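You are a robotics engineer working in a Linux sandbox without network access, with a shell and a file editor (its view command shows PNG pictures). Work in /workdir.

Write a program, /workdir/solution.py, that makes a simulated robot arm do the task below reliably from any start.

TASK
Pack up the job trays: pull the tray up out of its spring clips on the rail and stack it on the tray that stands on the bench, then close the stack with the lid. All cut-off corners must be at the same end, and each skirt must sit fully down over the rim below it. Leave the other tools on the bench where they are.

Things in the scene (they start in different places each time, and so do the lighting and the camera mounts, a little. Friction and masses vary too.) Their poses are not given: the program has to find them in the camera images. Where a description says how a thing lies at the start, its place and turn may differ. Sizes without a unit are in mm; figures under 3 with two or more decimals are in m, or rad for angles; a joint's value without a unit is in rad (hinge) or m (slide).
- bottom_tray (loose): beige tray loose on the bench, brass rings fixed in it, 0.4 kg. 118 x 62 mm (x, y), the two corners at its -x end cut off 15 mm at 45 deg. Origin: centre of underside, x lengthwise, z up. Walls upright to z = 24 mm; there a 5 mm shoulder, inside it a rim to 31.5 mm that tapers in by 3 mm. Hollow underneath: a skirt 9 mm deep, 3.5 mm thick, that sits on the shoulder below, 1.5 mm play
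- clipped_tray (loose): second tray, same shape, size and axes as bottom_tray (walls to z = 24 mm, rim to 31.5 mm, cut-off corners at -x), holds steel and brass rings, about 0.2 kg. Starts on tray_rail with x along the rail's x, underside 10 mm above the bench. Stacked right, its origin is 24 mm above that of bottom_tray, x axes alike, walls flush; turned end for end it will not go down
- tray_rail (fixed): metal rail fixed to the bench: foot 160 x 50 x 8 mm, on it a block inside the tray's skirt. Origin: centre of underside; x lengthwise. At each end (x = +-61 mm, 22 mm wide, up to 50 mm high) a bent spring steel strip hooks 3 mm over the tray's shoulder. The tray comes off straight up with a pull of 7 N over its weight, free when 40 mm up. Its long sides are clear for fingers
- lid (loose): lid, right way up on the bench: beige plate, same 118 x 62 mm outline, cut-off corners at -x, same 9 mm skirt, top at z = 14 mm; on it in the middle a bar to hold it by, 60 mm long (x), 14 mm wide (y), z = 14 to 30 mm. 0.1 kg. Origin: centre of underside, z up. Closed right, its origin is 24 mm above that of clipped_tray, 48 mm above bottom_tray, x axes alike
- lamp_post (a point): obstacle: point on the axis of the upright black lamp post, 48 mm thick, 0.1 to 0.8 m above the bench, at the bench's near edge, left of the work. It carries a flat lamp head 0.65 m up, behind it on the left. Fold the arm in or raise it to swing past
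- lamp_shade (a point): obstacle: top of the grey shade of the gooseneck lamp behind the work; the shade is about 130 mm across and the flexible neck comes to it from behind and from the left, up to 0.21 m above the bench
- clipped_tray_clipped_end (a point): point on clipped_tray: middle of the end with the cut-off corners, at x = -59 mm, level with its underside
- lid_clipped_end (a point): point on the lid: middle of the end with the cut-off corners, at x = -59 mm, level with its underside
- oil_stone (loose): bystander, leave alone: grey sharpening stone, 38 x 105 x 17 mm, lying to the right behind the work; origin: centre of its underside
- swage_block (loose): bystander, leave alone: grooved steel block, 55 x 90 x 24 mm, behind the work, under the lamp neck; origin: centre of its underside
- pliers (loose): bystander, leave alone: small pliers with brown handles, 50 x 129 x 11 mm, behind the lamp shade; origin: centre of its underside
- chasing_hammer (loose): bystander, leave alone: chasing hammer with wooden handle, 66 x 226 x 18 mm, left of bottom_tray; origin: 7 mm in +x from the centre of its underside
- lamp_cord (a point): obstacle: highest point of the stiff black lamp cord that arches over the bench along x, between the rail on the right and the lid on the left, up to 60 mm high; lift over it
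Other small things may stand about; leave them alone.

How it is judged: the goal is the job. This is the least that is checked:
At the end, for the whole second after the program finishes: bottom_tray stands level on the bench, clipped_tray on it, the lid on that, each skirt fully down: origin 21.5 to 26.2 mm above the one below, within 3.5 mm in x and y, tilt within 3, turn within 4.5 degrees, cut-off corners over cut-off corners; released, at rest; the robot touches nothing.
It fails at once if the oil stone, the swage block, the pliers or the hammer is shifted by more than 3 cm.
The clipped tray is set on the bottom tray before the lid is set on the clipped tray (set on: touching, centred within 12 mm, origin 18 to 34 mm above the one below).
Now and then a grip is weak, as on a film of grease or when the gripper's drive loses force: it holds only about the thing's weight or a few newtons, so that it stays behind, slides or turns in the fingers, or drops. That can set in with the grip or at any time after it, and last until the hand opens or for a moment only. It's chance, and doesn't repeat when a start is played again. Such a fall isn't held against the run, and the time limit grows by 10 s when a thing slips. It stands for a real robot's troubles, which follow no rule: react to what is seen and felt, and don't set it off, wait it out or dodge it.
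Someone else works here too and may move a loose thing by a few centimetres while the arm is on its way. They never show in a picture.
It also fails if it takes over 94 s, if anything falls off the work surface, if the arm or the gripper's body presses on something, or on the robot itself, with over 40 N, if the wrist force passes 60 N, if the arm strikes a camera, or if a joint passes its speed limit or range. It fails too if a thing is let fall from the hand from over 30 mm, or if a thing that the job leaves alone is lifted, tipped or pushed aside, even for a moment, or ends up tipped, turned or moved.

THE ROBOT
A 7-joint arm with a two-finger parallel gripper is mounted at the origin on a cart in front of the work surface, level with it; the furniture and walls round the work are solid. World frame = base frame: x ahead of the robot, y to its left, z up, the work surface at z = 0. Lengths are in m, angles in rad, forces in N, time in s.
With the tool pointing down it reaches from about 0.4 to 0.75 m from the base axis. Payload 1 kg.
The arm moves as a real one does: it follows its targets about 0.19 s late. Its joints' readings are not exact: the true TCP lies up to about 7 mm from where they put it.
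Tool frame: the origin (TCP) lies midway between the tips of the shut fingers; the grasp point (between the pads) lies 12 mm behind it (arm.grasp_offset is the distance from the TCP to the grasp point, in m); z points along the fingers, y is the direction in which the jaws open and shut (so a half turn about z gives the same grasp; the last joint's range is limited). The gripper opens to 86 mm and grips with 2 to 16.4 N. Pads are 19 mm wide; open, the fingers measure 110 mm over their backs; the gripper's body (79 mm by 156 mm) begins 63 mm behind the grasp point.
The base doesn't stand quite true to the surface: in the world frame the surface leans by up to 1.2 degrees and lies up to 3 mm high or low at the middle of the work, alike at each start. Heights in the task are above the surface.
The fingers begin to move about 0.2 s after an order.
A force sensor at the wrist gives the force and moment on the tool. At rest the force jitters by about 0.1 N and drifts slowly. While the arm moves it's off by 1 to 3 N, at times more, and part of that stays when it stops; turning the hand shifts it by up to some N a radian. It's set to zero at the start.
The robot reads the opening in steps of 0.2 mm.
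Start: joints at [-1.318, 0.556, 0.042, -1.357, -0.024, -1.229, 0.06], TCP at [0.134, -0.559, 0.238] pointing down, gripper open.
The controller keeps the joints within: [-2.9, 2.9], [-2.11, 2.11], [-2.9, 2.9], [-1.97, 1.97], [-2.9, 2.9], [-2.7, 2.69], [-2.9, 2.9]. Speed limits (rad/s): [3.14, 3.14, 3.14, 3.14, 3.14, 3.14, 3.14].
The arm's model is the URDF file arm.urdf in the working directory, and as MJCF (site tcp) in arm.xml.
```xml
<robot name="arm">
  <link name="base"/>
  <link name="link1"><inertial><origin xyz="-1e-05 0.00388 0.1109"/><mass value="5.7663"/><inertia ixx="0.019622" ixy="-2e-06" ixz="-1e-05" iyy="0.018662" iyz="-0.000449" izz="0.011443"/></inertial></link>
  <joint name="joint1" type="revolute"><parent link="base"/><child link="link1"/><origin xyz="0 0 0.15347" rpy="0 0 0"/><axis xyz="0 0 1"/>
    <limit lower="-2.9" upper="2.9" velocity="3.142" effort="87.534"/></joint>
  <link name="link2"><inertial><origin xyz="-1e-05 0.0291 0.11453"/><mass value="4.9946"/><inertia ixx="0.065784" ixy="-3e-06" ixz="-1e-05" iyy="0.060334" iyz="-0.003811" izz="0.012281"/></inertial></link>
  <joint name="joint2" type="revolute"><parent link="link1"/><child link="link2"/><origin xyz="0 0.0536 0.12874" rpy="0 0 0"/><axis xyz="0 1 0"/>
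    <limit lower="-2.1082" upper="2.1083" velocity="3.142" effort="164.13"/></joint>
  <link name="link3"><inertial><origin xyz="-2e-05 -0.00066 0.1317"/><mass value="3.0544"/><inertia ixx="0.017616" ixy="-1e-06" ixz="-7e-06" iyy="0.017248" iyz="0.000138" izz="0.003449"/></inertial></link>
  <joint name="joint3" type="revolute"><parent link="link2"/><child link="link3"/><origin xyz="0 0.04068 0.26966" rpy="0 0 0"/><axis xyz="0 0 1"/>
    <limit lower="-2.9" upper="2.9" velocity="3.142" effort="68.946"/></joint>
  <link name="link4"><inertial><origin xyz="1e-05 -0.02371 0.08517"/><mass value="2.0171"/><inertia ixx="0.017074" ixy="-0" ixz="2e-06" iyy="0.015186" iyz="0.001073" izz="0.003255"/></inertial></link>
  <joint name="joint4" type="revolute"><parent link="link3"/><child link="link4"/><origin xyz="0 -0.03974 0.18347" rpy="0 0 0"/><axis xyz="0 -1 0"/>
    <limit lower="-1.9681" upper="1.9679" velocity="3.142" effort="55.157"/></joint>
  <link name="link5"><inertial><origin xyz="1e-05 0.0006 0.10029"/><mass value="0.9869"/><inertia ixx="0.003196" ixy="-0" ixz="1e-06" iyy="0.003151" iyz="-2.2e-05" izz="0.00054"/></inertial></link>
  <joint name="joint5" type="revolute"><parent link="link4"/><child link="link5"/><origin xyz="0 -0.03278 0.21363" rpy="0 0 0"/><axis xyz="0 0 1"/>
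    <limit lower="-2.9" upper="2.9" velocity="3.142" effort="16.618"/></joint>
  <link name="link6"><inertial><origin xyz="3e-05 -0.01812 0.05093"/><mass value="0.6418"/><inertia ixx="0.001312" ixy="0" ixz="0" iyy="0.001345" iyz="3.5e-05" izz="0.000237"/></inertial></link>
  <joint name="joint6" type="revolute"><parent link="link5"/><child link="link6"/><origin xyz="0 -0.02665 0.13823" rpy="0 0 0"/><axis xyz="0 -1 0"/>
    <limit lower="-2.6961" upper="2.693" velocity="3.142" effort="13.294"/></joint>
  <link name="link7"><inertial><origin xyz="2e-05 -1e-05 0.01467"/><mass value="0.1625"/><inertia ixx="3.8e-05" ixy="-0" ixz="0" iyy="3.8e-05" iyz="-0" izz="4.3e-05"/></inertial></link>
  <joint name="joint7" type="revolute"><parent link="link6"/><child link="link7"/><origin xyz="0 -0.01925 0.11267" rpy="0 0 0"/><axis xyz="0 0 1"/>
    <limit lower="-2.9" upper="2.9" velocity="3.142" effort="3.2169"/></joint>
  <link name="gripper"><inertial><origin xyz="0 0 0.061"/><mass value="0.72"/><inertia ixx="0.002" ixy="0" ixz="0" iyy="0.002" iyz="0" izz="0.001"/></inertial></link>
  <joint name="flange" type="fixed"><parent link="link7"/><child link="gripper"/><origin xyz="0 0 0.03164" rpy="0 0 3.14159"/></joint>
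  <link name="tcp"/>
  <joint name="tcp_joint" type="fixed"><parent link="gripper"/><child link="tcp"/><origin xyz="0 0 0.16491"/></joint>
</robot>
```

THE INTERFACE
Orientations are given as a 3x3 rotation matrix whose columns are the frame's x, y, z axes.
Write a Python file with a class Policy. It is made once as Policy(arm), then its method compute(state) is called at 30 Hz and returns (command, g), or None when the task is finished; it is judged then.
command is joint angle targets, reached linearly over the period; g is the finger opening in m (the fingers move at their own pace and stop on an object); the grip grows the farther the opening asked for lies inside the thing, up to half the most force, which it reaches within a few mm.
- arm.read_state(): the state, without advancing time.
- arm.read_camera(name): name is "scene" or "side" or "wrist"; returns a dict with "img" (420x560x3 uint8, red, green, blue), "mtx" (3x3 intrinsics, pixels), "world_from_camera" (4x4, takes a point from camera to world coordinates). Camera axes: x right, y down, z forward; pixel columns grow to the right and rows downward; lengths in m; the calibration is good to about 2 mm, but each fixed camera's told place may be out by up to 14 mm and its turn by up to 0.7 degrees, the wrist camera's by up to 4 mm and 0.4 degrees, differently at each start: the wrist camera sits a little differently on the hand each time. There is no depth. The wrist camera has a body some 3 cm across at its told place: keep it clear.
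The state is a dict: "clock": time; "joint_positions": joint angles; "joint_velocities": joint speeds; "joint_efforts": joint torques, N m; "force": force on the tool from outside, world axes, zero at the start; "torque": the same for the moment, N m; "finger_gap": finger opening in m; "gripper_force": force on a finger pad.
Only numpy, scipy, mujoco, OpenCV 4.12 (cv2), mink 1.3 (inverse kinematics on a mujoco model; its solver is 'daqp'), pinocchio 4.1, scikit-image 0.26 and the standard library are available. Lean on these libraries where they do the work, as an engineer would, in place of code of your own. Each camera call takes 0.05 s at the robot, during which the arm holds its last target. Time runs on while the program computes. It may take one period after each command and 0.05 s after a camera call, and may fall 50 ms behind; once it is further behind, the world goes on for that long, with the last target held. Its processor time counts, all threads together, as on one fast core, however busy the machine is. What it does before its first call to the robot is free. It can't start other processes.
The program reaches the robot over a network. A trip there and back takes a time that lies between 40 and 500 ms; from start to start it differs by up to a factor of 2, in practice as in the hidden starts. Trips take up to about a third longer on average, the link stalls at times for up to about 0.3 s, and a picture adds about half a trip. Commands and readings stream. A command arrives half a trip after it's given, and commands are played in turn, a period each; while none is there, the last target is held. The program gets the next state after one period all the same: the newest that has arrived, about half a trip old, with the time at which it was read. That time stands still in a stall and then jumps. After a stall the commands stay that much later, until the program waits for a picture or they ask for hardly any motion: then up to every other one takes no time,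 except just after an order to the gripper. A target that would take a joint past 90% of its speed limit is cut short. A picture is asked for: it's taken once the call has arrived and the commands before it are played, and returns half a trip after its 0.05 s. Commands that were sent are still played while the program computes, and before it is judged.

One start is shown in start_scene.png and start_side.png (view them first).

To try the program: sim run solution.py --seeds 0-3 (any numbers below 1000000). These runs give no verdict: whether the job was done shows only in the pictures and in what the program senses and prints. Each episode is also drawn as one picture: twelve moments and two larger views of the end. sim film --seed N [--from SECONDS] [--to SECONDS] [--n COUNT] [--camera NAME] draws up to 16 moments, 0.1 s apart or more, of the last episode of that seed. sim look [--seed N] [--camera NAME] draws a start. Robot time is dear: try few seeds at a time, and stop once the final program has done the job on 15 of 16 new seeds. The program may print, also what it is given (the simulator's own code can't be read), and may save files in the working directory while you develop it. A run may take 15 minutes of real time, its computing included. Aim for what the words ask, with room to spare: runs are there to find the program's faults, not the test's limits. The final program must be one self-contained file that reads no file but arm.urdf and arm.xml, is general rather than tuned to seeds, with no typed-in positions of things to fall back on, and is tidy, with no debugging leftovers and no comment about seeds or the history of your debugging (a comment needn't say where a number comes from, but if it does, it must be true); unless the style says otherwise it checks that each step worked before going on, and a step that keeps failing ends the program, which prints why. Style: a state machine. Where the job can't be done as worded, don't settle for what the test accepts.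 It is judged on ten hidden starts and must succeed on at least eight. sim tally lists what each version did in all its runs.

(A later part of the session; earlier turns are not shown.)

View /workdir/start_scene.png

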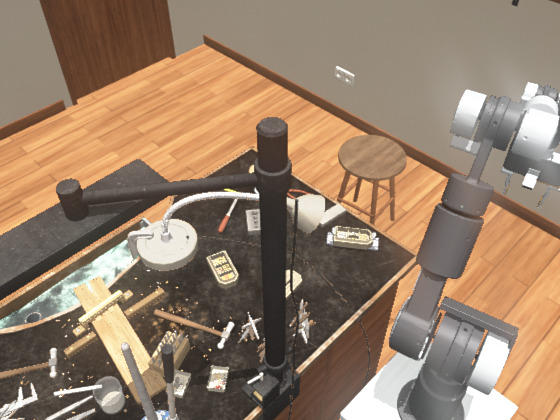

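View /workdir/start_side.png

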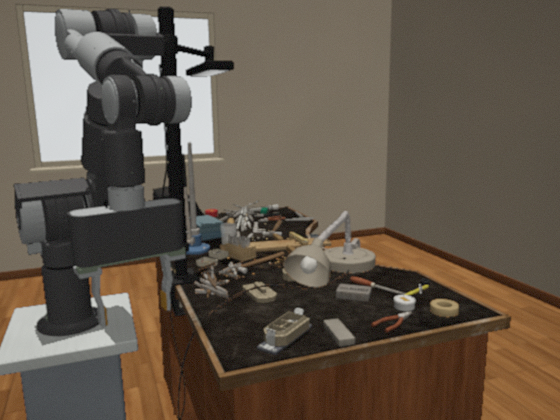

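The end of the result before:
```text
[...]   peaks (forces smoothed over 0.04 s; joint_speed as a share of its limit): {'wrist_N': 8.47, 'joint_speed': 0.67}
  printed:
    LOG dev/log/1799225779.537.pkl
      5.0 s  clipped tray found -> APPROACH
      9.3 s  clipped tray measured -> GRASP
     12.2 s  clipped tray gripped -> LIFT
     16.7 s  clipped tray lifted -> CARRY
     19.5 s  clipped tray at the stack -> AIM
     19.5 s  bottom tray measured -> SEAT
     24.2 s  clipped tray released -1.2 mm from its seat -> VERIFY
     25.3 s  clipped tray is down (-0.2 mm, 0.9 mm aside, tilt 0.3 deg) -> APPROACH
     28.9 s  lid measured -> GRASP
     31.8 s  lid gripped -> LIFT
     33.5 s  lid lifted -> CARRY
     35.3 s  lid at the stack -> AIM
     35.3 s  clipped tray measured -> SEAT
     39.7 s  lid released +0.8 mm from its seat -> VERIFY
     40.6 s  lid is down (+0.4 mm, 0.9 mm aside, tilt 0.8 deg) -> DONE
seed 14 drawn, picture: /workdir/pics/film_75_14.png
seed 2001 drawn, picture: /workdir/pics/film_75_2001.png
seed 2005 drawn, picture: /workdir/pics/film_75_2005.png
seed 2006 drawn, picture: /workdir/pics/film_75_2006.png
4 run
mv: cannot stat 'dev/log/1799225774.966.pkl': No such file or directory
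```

```bash
cd /workdir && sim run solution.py --seeds 3000-3007 | tee dev/final1.txt
```

```text
seed 3000: ran (46.88 s, 2.38 s of it while the program computed)
  peaks (forces smoothed over 0.04 s; joint_speed as a share of its limit): {'wrist_N': 9.34, 'joint_speed': 0.69}; upsets: ['bottom_tray was moved 17 mm at 18.7 s']
  printed:
      4.9 s  clipped tray found -> APPROACH
      9.5 s  clipped tray measured -> GRASP
     12.6 s  clipped tray gripped -> LIFT
     16.9 s  clipped tray lifted -> CARRY
     20.2 s  clipped tray at the stack -> AIM
     20.2 s  bottom tray is not where it was -> CARRY
     21.0 s  clipped tray at the stack -> AIM
     21.0 s  bottom tray measured -> SEAT
     26.6 s  clipped tray released -0.3 mm from its seat -> VERIFY
     27.7 s  clipped tray is down (-0.1 mm, 1.0 mm aside, tilt 0.6 deg) -> APPROACH
     32.2 s  lid measured -> GRASP
     35.4 s  lid gripped -> LIFT
     37.1 s  lid lifted -> CARRY
     39.8 s  lid at the stack -> AIM
     39.8 s  clipped tray measured -> SEAT
     44.5 s  lid released +0.5 mm from its seat -> VERIFY
     45.4 s  lid is down (+0.2 mm, 0.4 mm aside, tilt 0.2 deg) -> DONE
seed 3001: ran (44.01 s, 2.67 s of it while the program computed)
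  peaks (forces smoothed over 0.04 s; joint_speed as a share of its limit): {'wrist_N': 7.77, 'joint_speed': 0.69}
  printed:
      5.2 s  clipped tray found -> APPROACH
      9.4 s  clipped tray measured -> GRASP
     12.3 s  clipped tray gripped -> LIFT
     16.6 s  clipped tray lifted -> CARRY
     19.6 s  clipped tray at the stack -> AIM
     19.6 s  bottom tray measured -> SEAT
     24.4 s  clipped tray released -1.3 mm from its seat -> VERIFY
     25.4 s  clipped tray is down (+0.0 mm, 0.6 mm aside, tilt 0.8 deg) -> APPROACH
     29.9 s  lid measured -> GRASP
     32.9 s  lid gripped -> LIFT
     34.5 s  lid lifted -> CARRY
     37.2 s  lid at the stack -> AIM
     37.2 s  clipped tray measured -> SEAT
     41.6 s  lid released +0.7 mm from its seat -> VERIFY
     42.5 s  lid is down (+0.5 mm, 1.0 mm aside, tilt 0.9 deg) -> DONE
seed 3002: ran (42.44 s, 2.16 s of it while the program computed)
  peaks (forces smoothed over 0.04 s; joint_speed as a share of its limit): {'wrist_N': 7.66, 'joint_speed': 0.67}
  printed:
      5.0 s  clipped tray found -> APPROACH
      9.1 s  clipped tray measured -> GRASP
     12.0 s  clipped tray gripped -> LIFT
     16.2 s  clipped tray lifted -> CARRY
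     19.2 s  clipped tray at the stack -> AIM
     19.2 s  bottom tray measured -> SEAT
     23.8 s  clipped tray released -0.8 mm from its seat -> VERIFY
     24.9 s  clipped tray is down (-0.2 mm, 1.4 mm aside, tilt 0.4 deg) -> APPROACH
     28.6 s  lid measured -> GRASP
     31.6 s  lid gripped -> LIFT
     33.7 s  lid lifted -> CARRY
     35.7 s  lid at the stack -> AIM
     35.7 s  clipped tray measured -> SEAT
     40.1 s  lid released -0.4 mm from its seat -> VERIFY
     41.0 s  lid is down (+0.1 mm, 0.7 mm aside, tilt 0.2 deg) -> DONE
seed 3003: ran (48.55 s, 2.11 s of it while the program computed)
  peaks (forces smoothed over 0.04 s; joint_speed as a share of its limit): {'wrist_N': 7.5, 'joint_speed': 0.67}
  printed:
      4.7 s  clipped tray found -> APPROACH
      8.8 s  clipped tray measured -> GRASP
     11.7 s  clipped tray gripped -> LIFT
     16.0 s  clipped tray lifted -> CARRY
     18.8 s  clipped tray at the stack -> AIM
     18.8 s  bottom tray measured -> SEAT
     23.5 s  clipped tray released -1.2 mm from its seat -> VERIFY
     24.5 s  clipped tray is down (+0.0 mm, 0.2 mm aside, tilt 0.5 deg) -> APPROACH
     28.0 s  lid measured -> GRASP
     30.9 s  lid gripped -> LIFT
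     32.2 s  lid slipped or stuck -> PUT_DOWN
     33.4 s  hand is free -> APPROACH
     34.1 s  lid is 18 mm from where it was -> APPROACH
     34.9 s  lid measured -> GRASP
     38.6 s  lid gripped -> LIFT
     40.3 s  lid lifted -> CARRY
     42.1 s  lid at the stack -> AIM
     42.1 s  clipped tray measured -> SEAT
     46.2 s  lid released +1.8 mm from its seat -> VERIFY
     47.1 s  lid is down (+0.3 mm, 0.3 mm aside, tilt 0.7 deg) -> DONE
seed 3004: ran (45.5 s, 3.66 s of it while the program computed)
  peaks (forces smoothed over 0.04 s; joint_speed as a share of its limit): {'wrist_N': 8.38, 'joint_speed': 0.68}
  printed:
      7.8 s  clipped tray found -> APPROACH
     11.4 s  clipped tray measured -> GRASP
     14.3 s  clipped tray gripped -> LIFT
     18.6 s  clipped tray lifted -> CARRY
     21.3 s  clipped tray at the stack -> AIM
     21.3 s  bottom tray measured -> SEAT
     25.9 s  clipped tray released -0.9 mm from its seat -> VERIFY
     26.9 s  clipped tray is down (-0.3 mm, 1.9 mm aside, tilt 0.7 deg) -> APPROACH
     30.9 s  lid measured -> GRASP
     33.8 s  lid gripped -> LIFT
     36.4 s  lid lifted -> CARRY
     38.6 s  lid at the stack -> AIM
     38.6 s  clipped tray measured -> SEAT
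     43.1 s  lid released -0.1 mm from its seat -> VERIFY
     44.0 s  lid is down (+0.1 mm, 1.7 mm aside, tilt 0.3 deg) -> DONE
seed 3005: ran (46.38 s, 2.42 s of it while the program computed)
  peaks (forces smoothed over 0.04 s; joint_speed as a share of its limit): {'wrist_N': 8.64, 'joint_speed': 0.69}; upsets: ['bottom_tray was moved 35 mm at 18.5 s']
  printed:
      5.1 s  clipped tray found -> APPROACH
      9.2 s  clipped tray measured -> GRASP
     12.1 s  clipped tray gripped -> LIFT
     16.5 s  clipped tray lifted -> CARRY
     19.6 s  clipped tray at the stack -> AIM
     20.9 s  bottom tray is not where it was -> CARRY
     22.2 s  clipped tray at the stack -> AIM
     22.2 s  bottom tray measured -> SEAT
     26.9 s  clipped tray released -1.0 mm from its seat -> VERIFY
     28.0 s  clipped tray is down (+0.0 mm, 1.4 mm aside, tilt 1.0 deg) -> APPROACH
     32.2 s  lid measured -> GRASP
     35.4 s  lid gripped -> LIFT
     37.1 s  lid lifted -> CARRY
     39.5 s  lid at the stack -> AIM
     39.5 s  clipped tray measured -> SEAT
     44.0 s  lid released +0.2 mm from its seat -> VERIFY
     44.9 s  lid is down (+0.4 mm, 1.5 mm aside, tilt 0.8 deg) -> DONE
seed 3006: ran (45.04 s, 2.38 s of it while the program computed)
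  peaks (forces smoothed over 0.04 s; joint_speed as a share of its limit): {'wrist_N': 7.46, 'joint_speed': 0.68}; upsets: ['bottom_tray was moved 27 mm at 18.1 s']
  printed:
      4.9 s  clipped tray found -> APPROACH
      8.9 s  clipped tray measured -> GRASP
     11.9 s  clipped tray gripped -> LIFT
     16.3 s  clipped tray lifted -> CARRY
     19.3 s  clipped tray at the stack -> AIM
     20.5 s  bottom tray is not where it was -> CARRY
     21.9 s  clipped tray at the stack -> AIM
     21.9 s  bottom tray measured -> SEAT
     26.4 s  clipped tray released +0.5 mm from its seat -> VERIFY
     27.4 s  clipped tray is down (+0.3 mm, 0.3 mm aside, tilt 0.6 deg) -> APPROACH
     31.0 s  lid measured -> GRASP
     34.0 s  lid gripped -> LIFT
     36.5 s  lid lifted -> CARRY
     38.3 s  lid at the stack -> AIM
     38.3 s  clipped tray measured -> SEAT
     42.7 s  lid released +1.0 mm from its seat -> VERIFY
     43.6 s  lid is down (+0.7 mm, 1.0 mm aside, tilt 0.8 deg) -> DONE
seed 3007: ran (47.73 s, 3.98 s of it while the program computed)
  peaks (forces smoothed over 0.04 s; joint_speed as a share of its limit): {'wrist_N': 8.74, 'joint_speed': 0.69}; upsets: ['bottom_tray was moved 22 mm at 20.7 s']
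  printed:
      8.1 s  clipped tray found -> APPROACH
     12.0 s  clipped tray measured -> GRASP
     15.0 s  clipped tray gripped -> LIFT
     19.1 s  clipped tray lifted -> CARRY
     21.7 s  clipped tray at the stack -> AIM
     21.7 s  bottom tray is not where it was -> CARRY
     22.7 s  clipped tray at the stack -> AIM
     22.7 s  bottom tray measured -> SEAT
     27.4 s  clipped tray released -0.7 mm from its seat -> VERIFY
     28.4 s  clipped tray is down (-0.3 mm, 1.5 mm aside, tilt 0.7 deg) -> APPROACH
     32.9 s  lid measured -> GRASP
     36.0 s  lid gripped -> LIFT
     38.0 s  lid lifted -> CARRY
     40.6 s  lid at the stack -> AIM
     40.6 s  clipped tray measured -> SEAT
     45.3 s  lid released -0.2 mm from its seat -> VERIFY
     46.2 s  lid is down (+0.1 mm, 1.6 mm aside, tilt 0.5 deg) -> DONE
seed 3000 drawn, picture: /workdir/pics/film_83_3000.png
seed 3001 drawn, picture: /workdir/pics/film_83_3001.png
seed 3002 drawn, picture: /workdir/pics/film_83_3002.png
seed 3003 drawn, picture: /workdir/pics/film_83_3003.png
seed 3004 drawn, picture: /workdir/pics/film_83_3004.png
seed 3005 drawn, picture: /workdir/pics/film_83_3005.png
seed 3006 drawn, picture: /workdir/pics/film_83_3006.png
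seed 3007 drawn, picture: /workdir/pics/film_83_3007.png
8 run
```

```bash
cd /workdir && sim film --seed 3003 --from 30.6 --to 33.2 --n 12 --camera wrist; sim film --seed 3003 --from 30.9 --to 32.6 --n 12 --camera side; grep -h -o "upsets.*" dev/*.txt | sed 's/[0-9.]\+/N/g' | sort | uniq -c
```

```text
picture: /workdir/pics/part_4_3003.png
picture: /workdir/pics/part_5_3003.png
     22 upsets: ['bottom_tray was moved N mm at N s']
```

View /workdir/pics/part_4_3003.png

View /workdir/pics/part_5_3003.png

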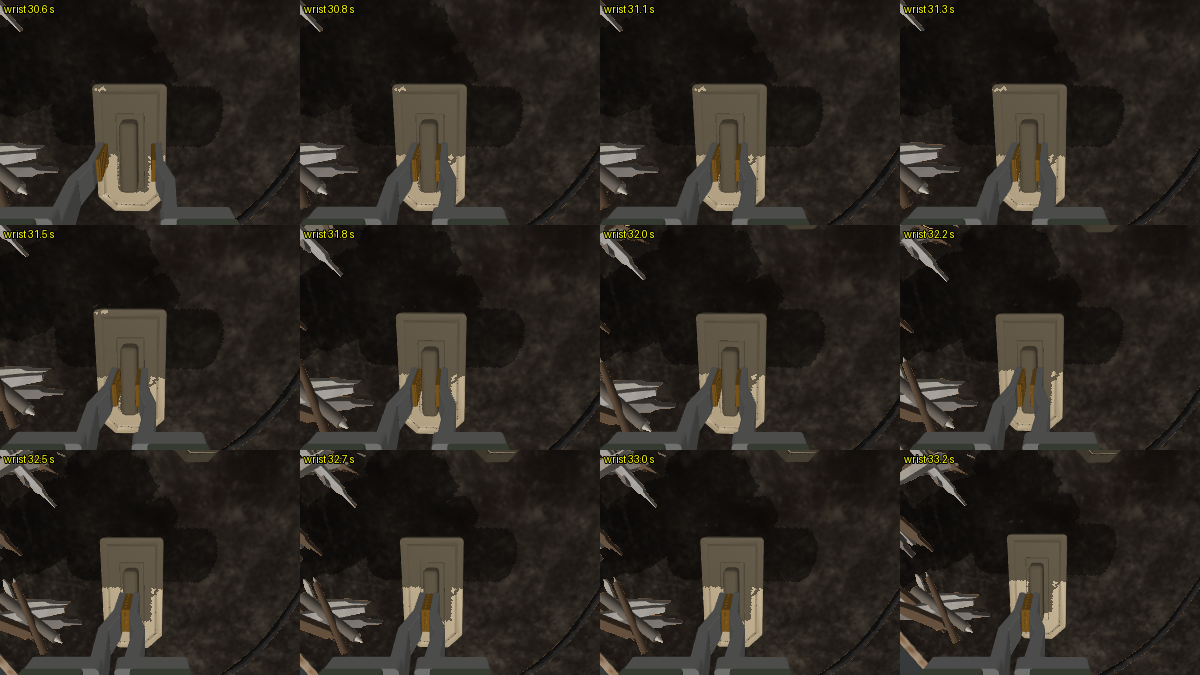

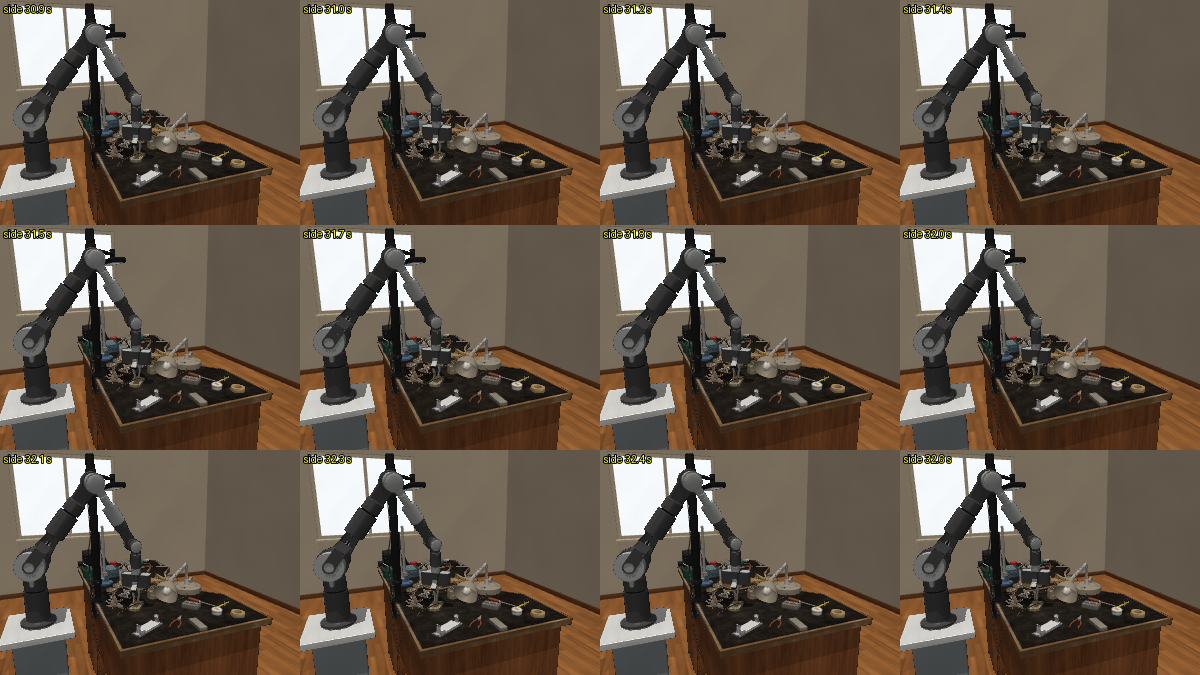

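```bash
cd /workdir && sim run solution.py --seeds 3008-3015 | tee dev/final2.txt | grep -v -E "found -> APP|measured -> |gripped -> |lifted -> |at the stack"
```

```text
seed 3008: ran (43.23 s, 2.39 s of it while the program computed)
  peaks (forces smoothed over 0.04 s; joint_speed as a share of its limit): {'wrist_N': 8.93, 'joint_speed': 0.68}; upsets: ['bottom_tray was moved 26 mm at 17.7 s']
  printed:
     18.8 s  bottom tray is not where it was -> CARRY
     24.3 s  clipped tray released -0.1 mm from its seat -> VERIFY
     25.3 s  clipped tray is down (+0.0 mm, 1.6 mm aside, tilt 0.6 deg) -> APPROACH
     40.8 s  lid released +0.3 mm from its seat -> VERIFY
     41.7 s  lid is down (+0.5 mm, 1.7 mm aside, tilt 0.7 deg) -> DONE
seed 3009: ran (43.97 s, 2.73 s of it while the program computed)
  peaks (forces smoothed over 0.04 s; joint_speed as a share of its limit): {'wrist_N': 7.64, 'joint_speed': 0.69}; upsets: ['bottom_tray was moved 21 mm at 18.0 s']
  printed:
     19.2 s  bottom tray is not where it was -> CARRY
     24.8 s  clipped tray released -0.6 mm from its seat -> VERIFY
     25.9 s  clipped tray is down (-0.1 mm, 1.2 mm aside, tilt 0.5 deg) -> APPROACH
     41.6 s  lid released +0.7 mm from its seat -> VERIFY
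     42.5 s  lid is down (+0.5 mm, 1.3 mm aside, tilt 0.2 deg) -> DONE
seed 3010: ran (49.73 s, 4.21 s of it while the program computed)
  peaks (forces smoothed over 0.04 s; joint_speed as a share of its limit): {'wrist_N': 9.43, 'joint_speed': 0.7}; upsets: ['bottom_tray was moved 18 mm at 21.3 s']
  printed:
     24.0 s  bottom tray is not where it was -> CARRY
     29.9 s  clipped tray released -0.2 mm from its seat -> VERIFY
     31.0 s  clipped tray is down (-0.0 mm, 0.9 mm aside, tilt 0.4 deg) -> APPROACH
     47.3 s  lid released +0.4 mm from its seat -> VERIFY
     48.2 s  lid is down (+0.3 mm, 0.8 mm aside, tilt 0.6 deg) -> DONE
seed 3011: ran (48.68 s, 3.92 s of it while the program computed)
  peaks (forces smoothed over 0.04 s; joint_speed as a share of its limit): {'wrist_N': 6.5, 'joint_speed': 0.7}; upsets: ['bottom_tray was moved 27 mm at 20.5 s']
  printed:
     23.1 s  bottom tray is not where it was -> CARRY
     29.0 s  clipped tray released -0.8 mm from its seat -> VERIFY
     30.0 s  clipped tray is down (-0.3 mm, 1.5 mm aside, tilt 0.7 deg) -> APPROACH
     46.4 s  lid released +0.1 mm from its seat -> VERIFY
     47.2 s  lid is down (+0.1 mm, 1.1 mm aside, tilt 0.7 deg) -> DONE
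seed 3012: ran (41.39 s, 1.89 s of it while the program computed)
  peaks (forces smoothed over 0.04 s; joint_speed as a share of its limit): {'wrist_N': 8.37, 'joint_speed': 0.67}
  printed:
     23.3 s  clipped tray released -0.6 mm from its seat -> VERIFY
     24.2 s  clipped tray is down (-0.5 mm, 1.5 mm aside, tilt 0.7 deg) -> APPROACH
     39.0 s  lid released +0.2 mm from its seat -> VERIFY
     39.9 s  lid is down (+0.2 mm, 1.7 mm aside, tilt 0.3 deg) -> DONE
seed 3013: ran (88.93 s, 15.05 s of it while the program computed)
  peaks (forces smoothed over 0.04 s; joint_speed as a share of its limit): {'wrist_N': 9.34, 'joint_speed': 0.68}
  printed:
      8.0 s  cannot find the bottom tray -> SURVEY
     16.9 s  cannot find the bottom tray -> SURVEY
     25.5 s  cannot find the bottom tray -> SURVEY
     52.4 s  clipped tray released -0.1 mm from its seat -> VERIFY
     53.4 s  clipped tray is down (-0.0 mm, 0.5 mm aside, tilt 0.2 deg) -> APPROACH
     66.2 s  clipped tray is not where it was -> CARRY
     71.9 s  lid released +0.5 mm from its seat -> VERIFY
     72.8 s  lid is not fully down (+2.8 mm, 3.5 mm aside, tilt 0.3 deg) -> APPROACH
     80.9 s  clipped tray is not where it was -> CARRY
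     86.6 s  lid released +0.5 mm from its seat -> VERIFY
     87.5 s  lid is down (+0.3 mm, 0.8 mm aside, tilt 0.3 deg) -> DONE
seed 3014: ran (52.15 s, 3.45 s of it while the program computed)
  peaks (forces smoothed over 0.04 s; joint_speed as a share of its limit): {'wrist_N': 22.54, 'joint_speed': 0.68}; upsets: ['bottom_tray was moved 22 mm at 20.1 s']
  printed:
     21.4 s  bottom tray is not where it was -> CARRY
     27.1 s  clipped tray stopped 9.1 mm high -> CARRY
     32.8 s  clipped tray released +0.3 mm from its seat -> VERIFY
     33.9 s  clipped tray is down (-0.3 mm, 1.1 mm aside, tilt 0.3 deg) -> APPROACH
     49.7 s  lid released +0.3 mm from its seat -> VERIFY
     50.7 s  lid is down (+0.1 mm, 1.6 mm aside, tilt 0.4 deg) -> DONE
seed 3015: ran (39.56 s, 2.28 s of it while the program computed)
  peaks (forces smoothed over 0.04 s; joint_speed as a share of its limit): {'wrist_N': 8.65, 'joint_speed': 0.68}; upsets: ['bottom_tray was moved 17 mm at 4.3 s']
  printed:
     23.2 s  clipped tray released -0.9 mm from its seat -> VERIFY
     24.2 s  clipped tray is down (-0.2 mm, 0.5 mm aside, tilt 0.5 deg) -> APPROACH
     37.2 s  lid released +0.7 mm from its seat -> VERIFY
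     38.1 s  lid is down (+0.5 mm, 1.0 mm aside, tilt 0.7 deg) -> DONE
seed 3008 drawn, picture: /workdir/pics/film_91_3008.png
seed 3009 drawn, picture: /workdir/pics/film_91_3009.png
seed 3010 drawn, picture: /workdir/pics/film_91_3010.png
seed 3011 drawn, picture: /workdir/pics/film_91_3011.png
seed 3012 drawn, picture: /workdir/pics/film_91_3012.png
seed 3013 drawn, picture: /workdir/pics/film_91_3013.png
seed 3014 drawn, picture: /workdir/pics/film_91_3014.png
seed 3015 drawn, picture: /workdir/pics/film_91_3015.png
8 run
```

View /workdir/pics/film_91_3013.png

```bash
cd /workdir && sed -n '/^seed 3013: /,/^seed 3015: /p' dev/final2.txt; sim film --seed 3014 --from 21 --to 28.5 --n 16 --camera wrist; sim film --seed 3013 --from 44 --to 88.9 --n 16 --camera wrist
```

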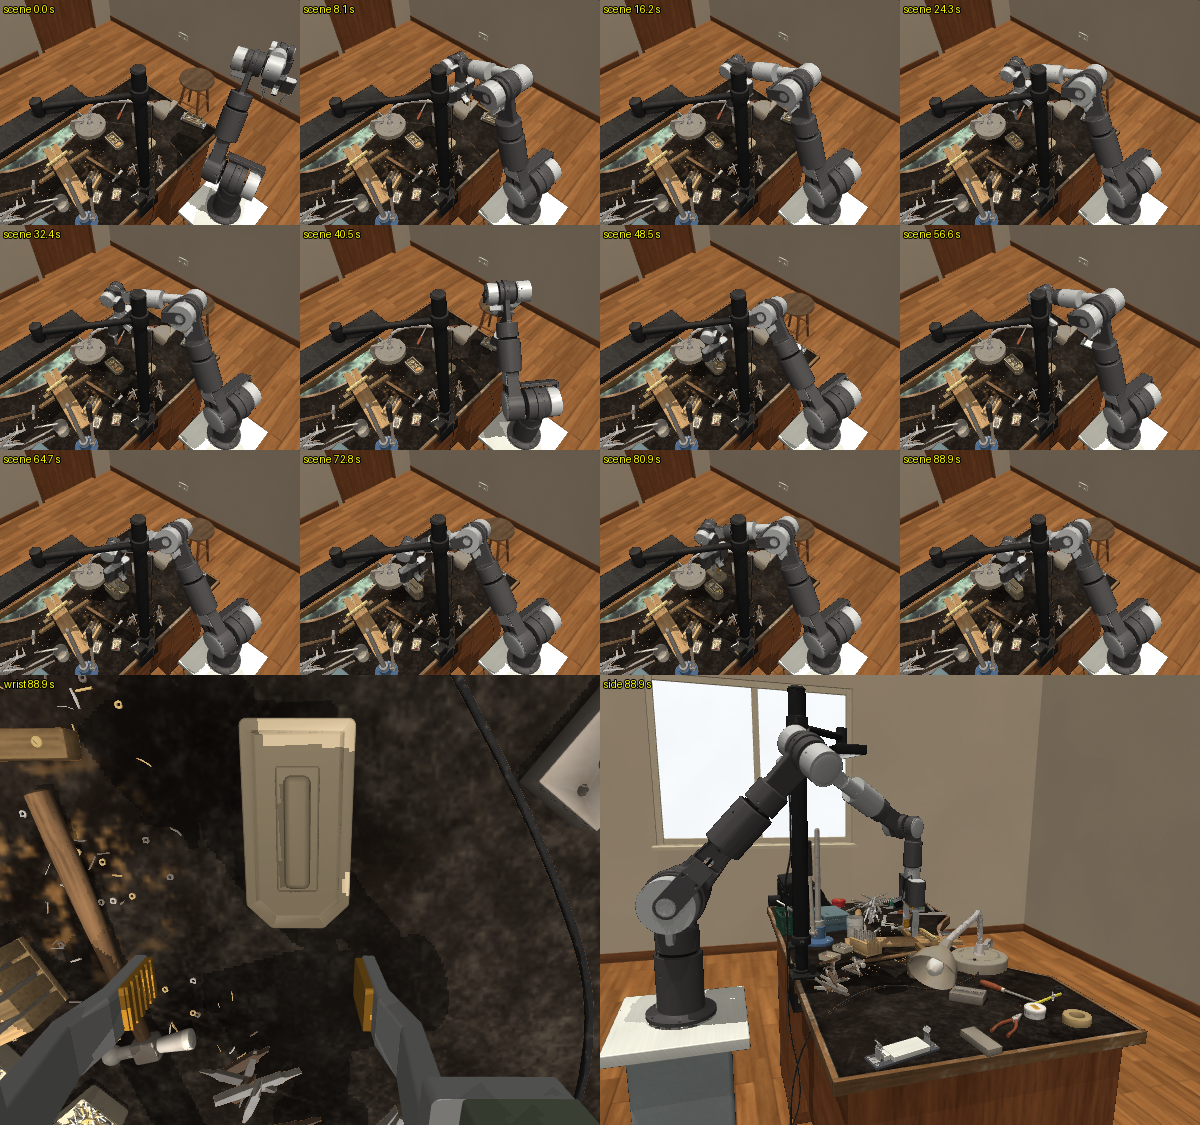

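```text
seed 3013: ran (88.93 s, 15.05 s of it while the program computed)
  peaks (forces smoothed over 0.04 s; joint_speed as a share of its limit): {'wrist_N': 9.34, 'joint_speed': 0.68}
  printed:
      8.0 s  cannot find the bottom tray -> SURVEY
     16.9 s  cannot find the bottom tray -> SURVEY
     25.5 s  cannot find the bottom tray -> SURVEY
     34.0 s  clipped tray found -> APPROACH
     37.7 s  clipped tray measured -> GRASP
     40.5 s  clipped tray gripped -> LIFT
     44.8 s  clipped tray lifted -> CARRY
     47.9 s  clipped tray at the stack -> AIM
     47.9 s  bottom tray measured -> SEAT
     52.4 s  clipped tray released -0.1 mm from its seat -> VERIFY
     53.4 s  clipped tray is down (-0.0 mm, 0.5 mm aside, tilt 0.2 deg) -> APPROACH
     57.4 s  lid measured -> GRASP
     60.3 s  lid gripped -> LIFT
     62.7 s  lid lifted -> CARRY
     65.0 s  lid at the stack -> AIM
     66.2 s  clipped tray is not where it was -> CARRY
     67.4 s  lid at the stack -> AIM
     67.4 s  clipped tray measured -> SEAT
     71.9 s  lid released +0.5 mm from its seat -> VERIFY
     72.8 s  lid is not fully down (+2.8 mm, 3.5 mm aside, tilt 0.3 deg) -> APPROACH
     73.8 s  lid measured -> GRASP
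     77.5 s  lid gripped -> LIFT
     78.7 s  lid lifted -> CARRY
     79.7 s  lid at the stack -> AIM
     80.9 s  clipped tray is not where it was -> CARRY
     82.2 s  lid at the stack -> AIM
     82.2 s  clipped tray measured -> SEAT
     86.6 s  lid released +0.5 mm from its seat -> VERIFY
     87.5 s  lid is down (+0.3 mm, 0.8 mm aside, tilt 0.3 deg) -> DONE
seed 3014: ran (52.15 s, 3.45 s of it while the program computed)
  peaks (forces smoothed over 0.04 s; joint_speed as a share of its limit): {'wrist_N': 22.54, 'joint_speed': 0.68}; upsets: ['bottom_tray was moved 22 mm at 20.1 s']
  printed:
      7.5 s  clipped tray found -> APPROACH
     11.2 s  clipped tray measured -> GRASP
     14.3 s  clipped tray gripped -> LIFT
     18.5 s  clipped tray lifted -> CARRY
     21.4 s  clipped tray at the stack -> AIM
     21.4 s  bottom tray is not where it was -> CARRY
     22.5 s  clipped tray at the stack -> AIM
     22.5 s  bottom tray measured -> SEAT
     27.1 s  clipped tray stopped 9.1 mm high -> CARRY
     28.1 s  clipped tray at the stack -> AIM
     28.1 s  bottom tray measured -> SEAT
     32.8 s  clipped tray released +0.3 mm from its seat -> VERIFY
     33.9 s  clipped tray is down (-0.3 mm, 1.1 mm aside, tilt 0.3 deg) -> APPROACH
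     37.8 s  lid measured -> GRASP
     40.9 s  lid gripped -> LIFT
     43.1 s  lid lifted -> CARRY
     45.2 s  lid at the stack -> AIM
     45.2 s  clipped tray measured -> SEAT
     49.7 s  lid released +0.3 mm from its seat -> VERIFY
     50.7 s  lid is down (+0.1 mm, 1.6 mm aside, tilt 0.4 deg) -> DONE
seed 3015: ran (39.56 s, 2.28 s of it while the program computed)
picture: /workdir/pics/part_6_3014.png
picture: /workdir/pics/part_7_3013.png
```

View /workdir/pics/part_6_3014.png

View /workdir/pics/part_7_3013.png

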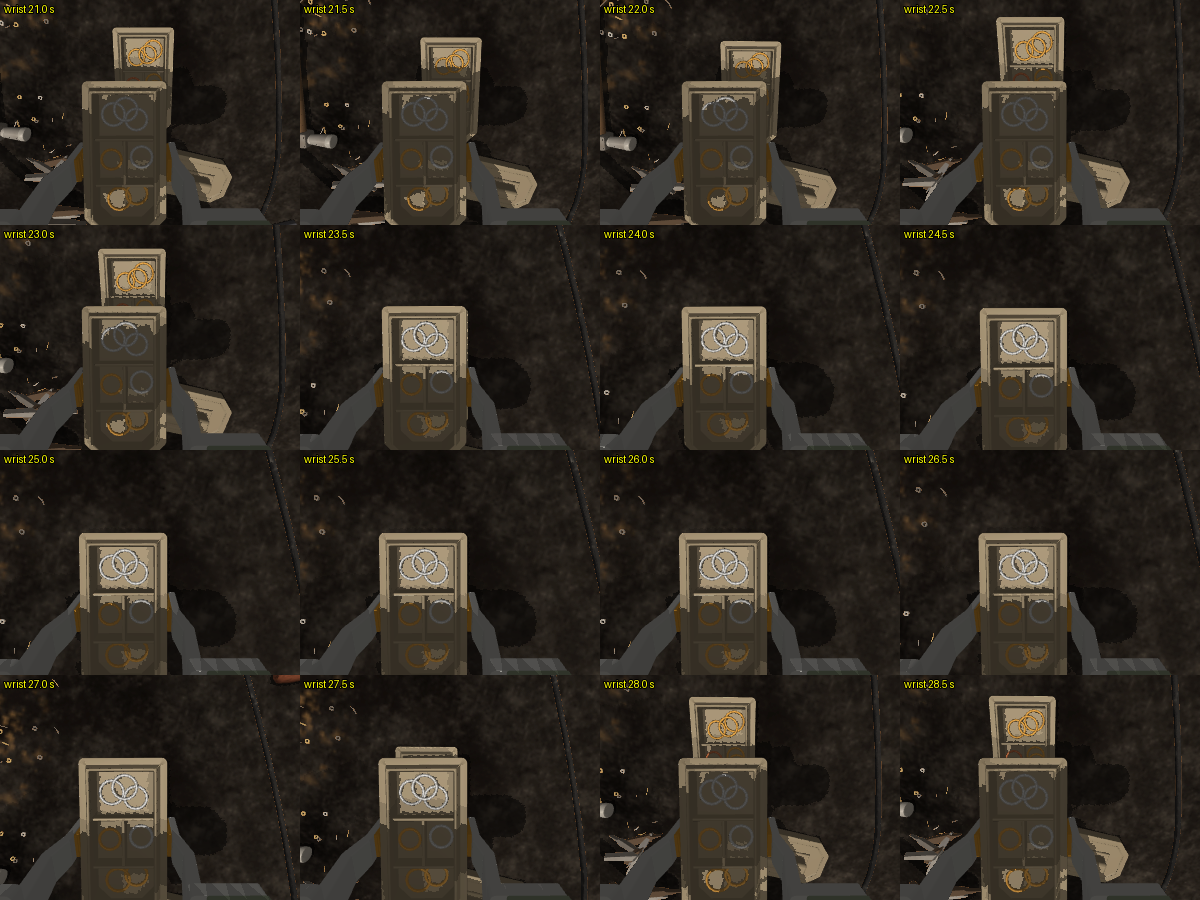

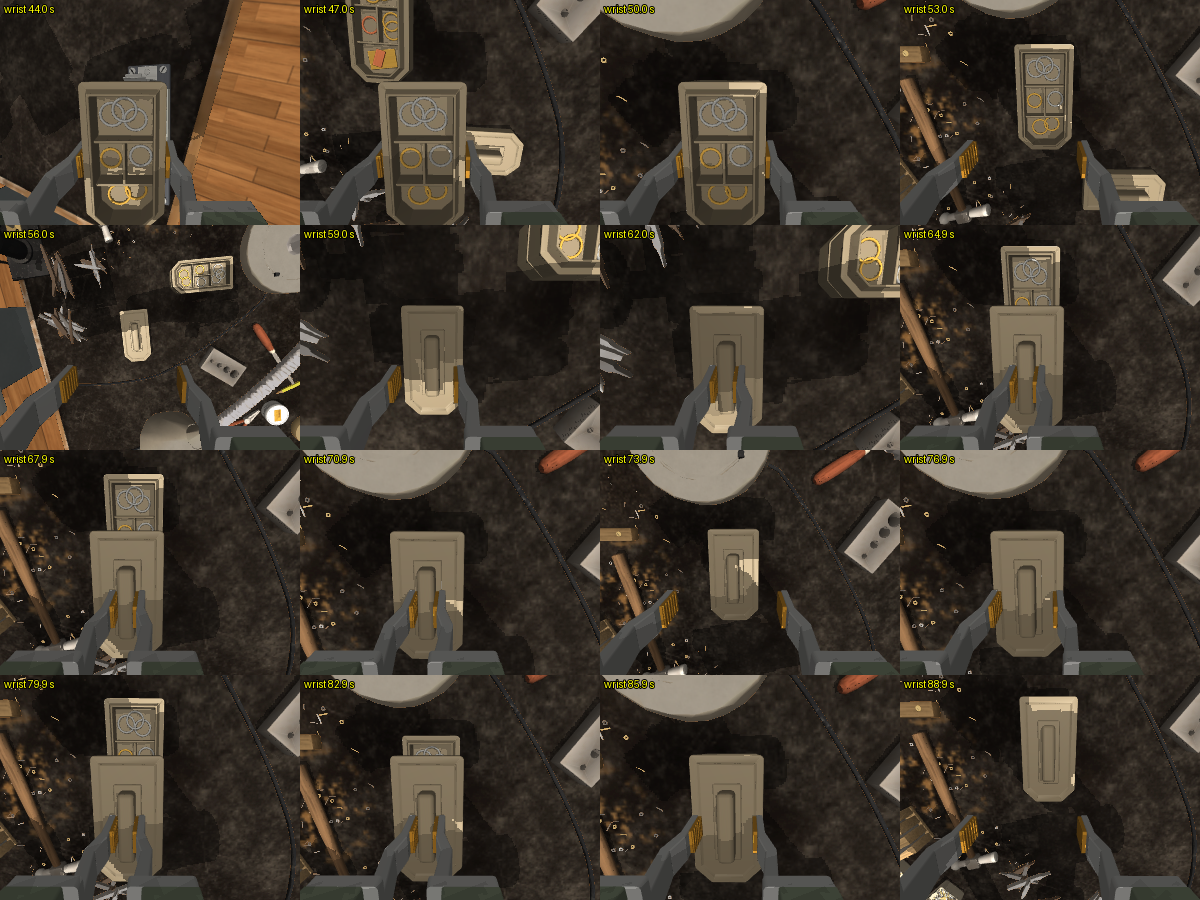

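```bash
cd /workdir && python3 -c "
import cv2,glob,numpy as np
o=[]
for s in range(3000,3016):
    im=cv2.imread(glob.glob(f'pics/film_*_{s}.png')[0])[675:,:600];im=cv2.resize(im,(400,300),interpolation=cv2.INTER_AREA);cv2.putText(im,str(s),(330,290),0,.7,(0,255,255),2);o.append(im)
cv2.imwrite('dev/ends.png',np.vstack([np.hstack(o[i:i+4]) for i in range(0,16,4)]))"; sim tally | tail -25; grep -n -i -E "seed|debug|open\(|pickle|imwrite|todo" solution.py; python3 -m pyflakes solution.py 2>&1 | head; wc -l solution.py; cat dev/final[12].txt | grep -c upsets
```

View /workdir/dev/ends.png

```text
versions 1-8: 25 runs
version 9, dev/logged.py: 2 runs, on seeds 17-18; peak wrist force 2 N, highest fall 0 mm, largest shift of a thing to be left alone 0 mm
version 10, dev/logged.py: 1 runs, on seeds 31; peak wrist force 8 N, highest fall 0 mm, largest shift of a thing to be left alone 0 mm
version 11, dev/logged.py: 4 runs, on seeds 8-11; peak wrist force 53 N, highest fall 34 mm, largest shift of a thing to be left alone 0 mm
version 12, dev/logged.py: 4 runs, on seeds 31,35,37,45; peak wrist force 9 N, highest fall 0 mm, largest shift of a thing to be left alone 0 mm
version 13, dev/logged.py: 3 runs, on seeds 12-14; peak wrist force 10 N, highest fall 32 mm, largest shift of a thing to be left alone 1 mm
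version 14, dev/logged.py: 2 runs, on seeds 12-13; peak wrist force 34 N, highest fall 22 mm, largest shift of a thing to be left alone 2 mm
version 15, solution.py: 8 runs, on seeds 1000-1007; peak wrist force 10 N, highest fall 0 mm, largest shift of a thing to be left alone 0 mm
version 16, dev/logged.py: 2 runs, on seeds 1001,1006; peak wrist force 2 N, highest fall 0 mm, largest shift of a thing to be left alone 0 mm
version 17, solution.py: 16 runs, on seeds 2000-2015; peak wrist force 10 N, highest fall 0 mm, largest shift of a thing to be left alone 0 mm
version 18, dev/logged.py: 4 runs, on seeds 2001,2005-2006,2012; peak wrist force 9 N, highest fall 0 mm, largest shift of a thing to be left alone 0 mm
version 19, dev/logged.py: 4 runs, on seeds 14,2001,2005-2006; peak wrist force 9 N, highest fall 0 mm, largest shift of a thing to be left alone 0 mm
version 20, solution.py as it stands: 16 runs, on seeds 3000-3015; peak wrist force 22 N, highest fall 0 mm, largest shift of a thing to be left alone 0 mm
924 solution.py
10
```

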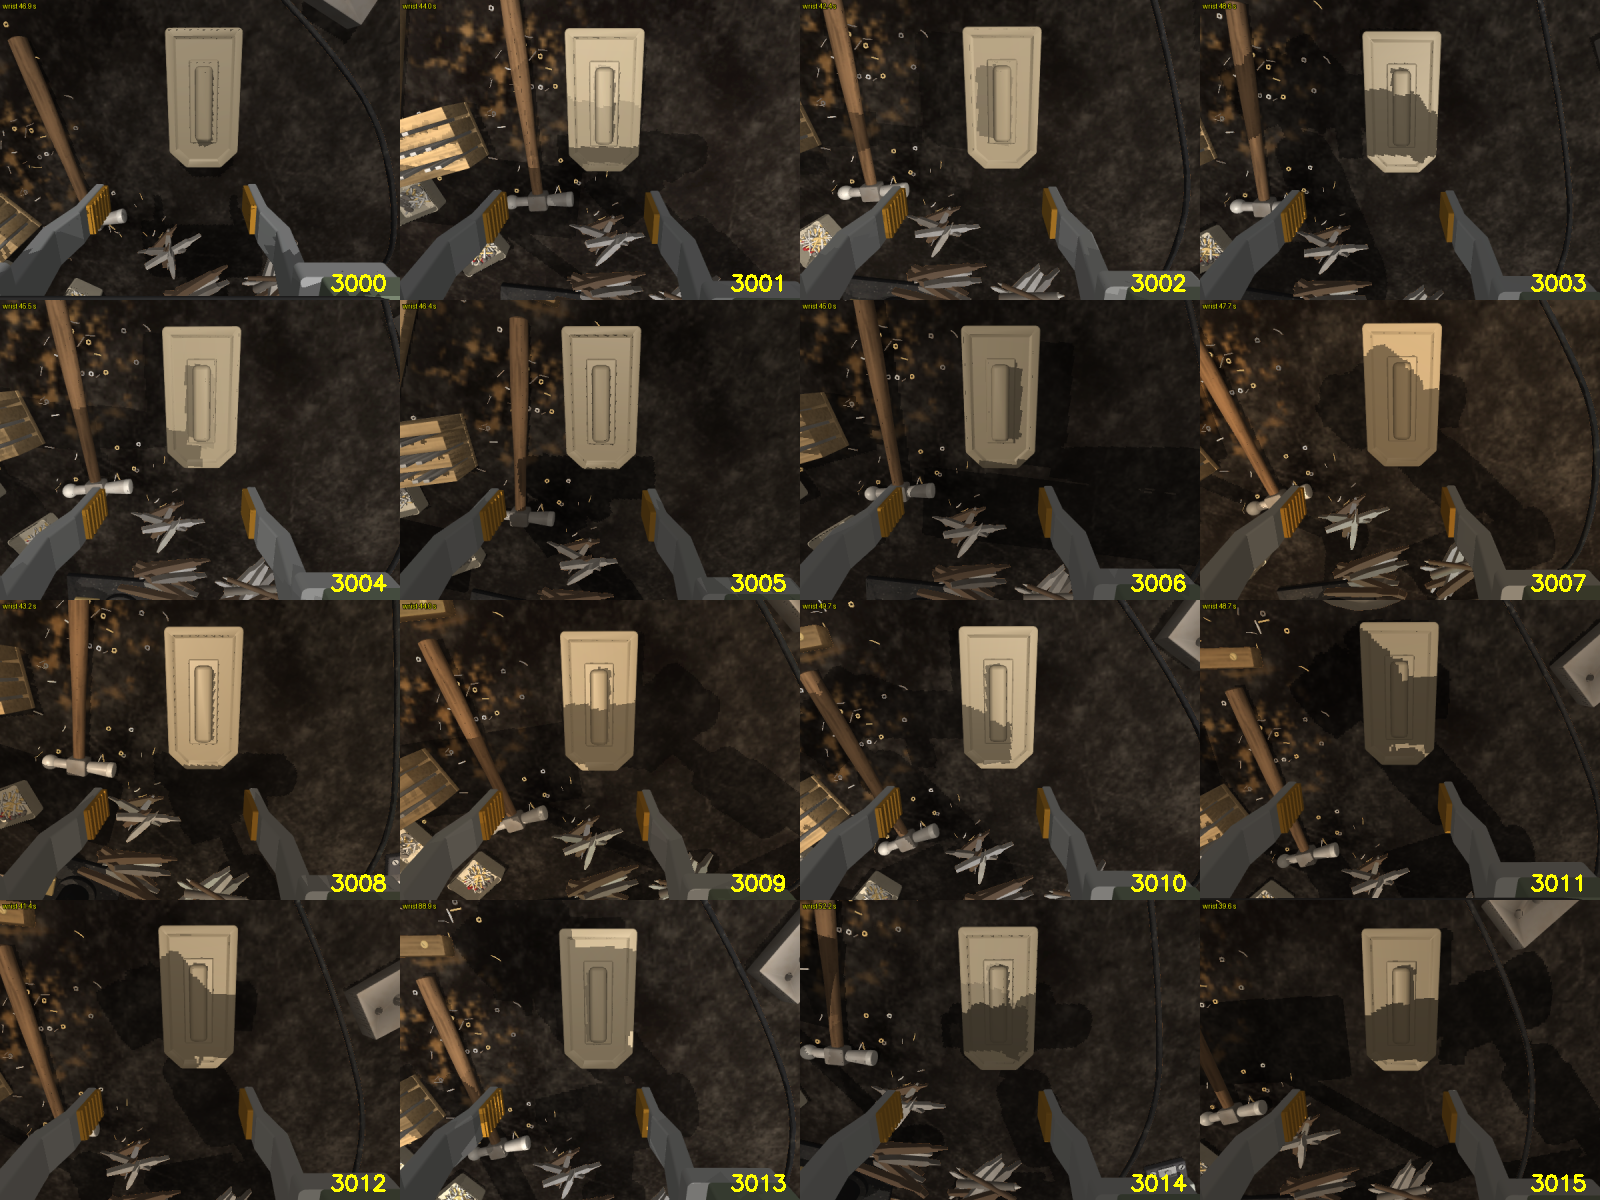

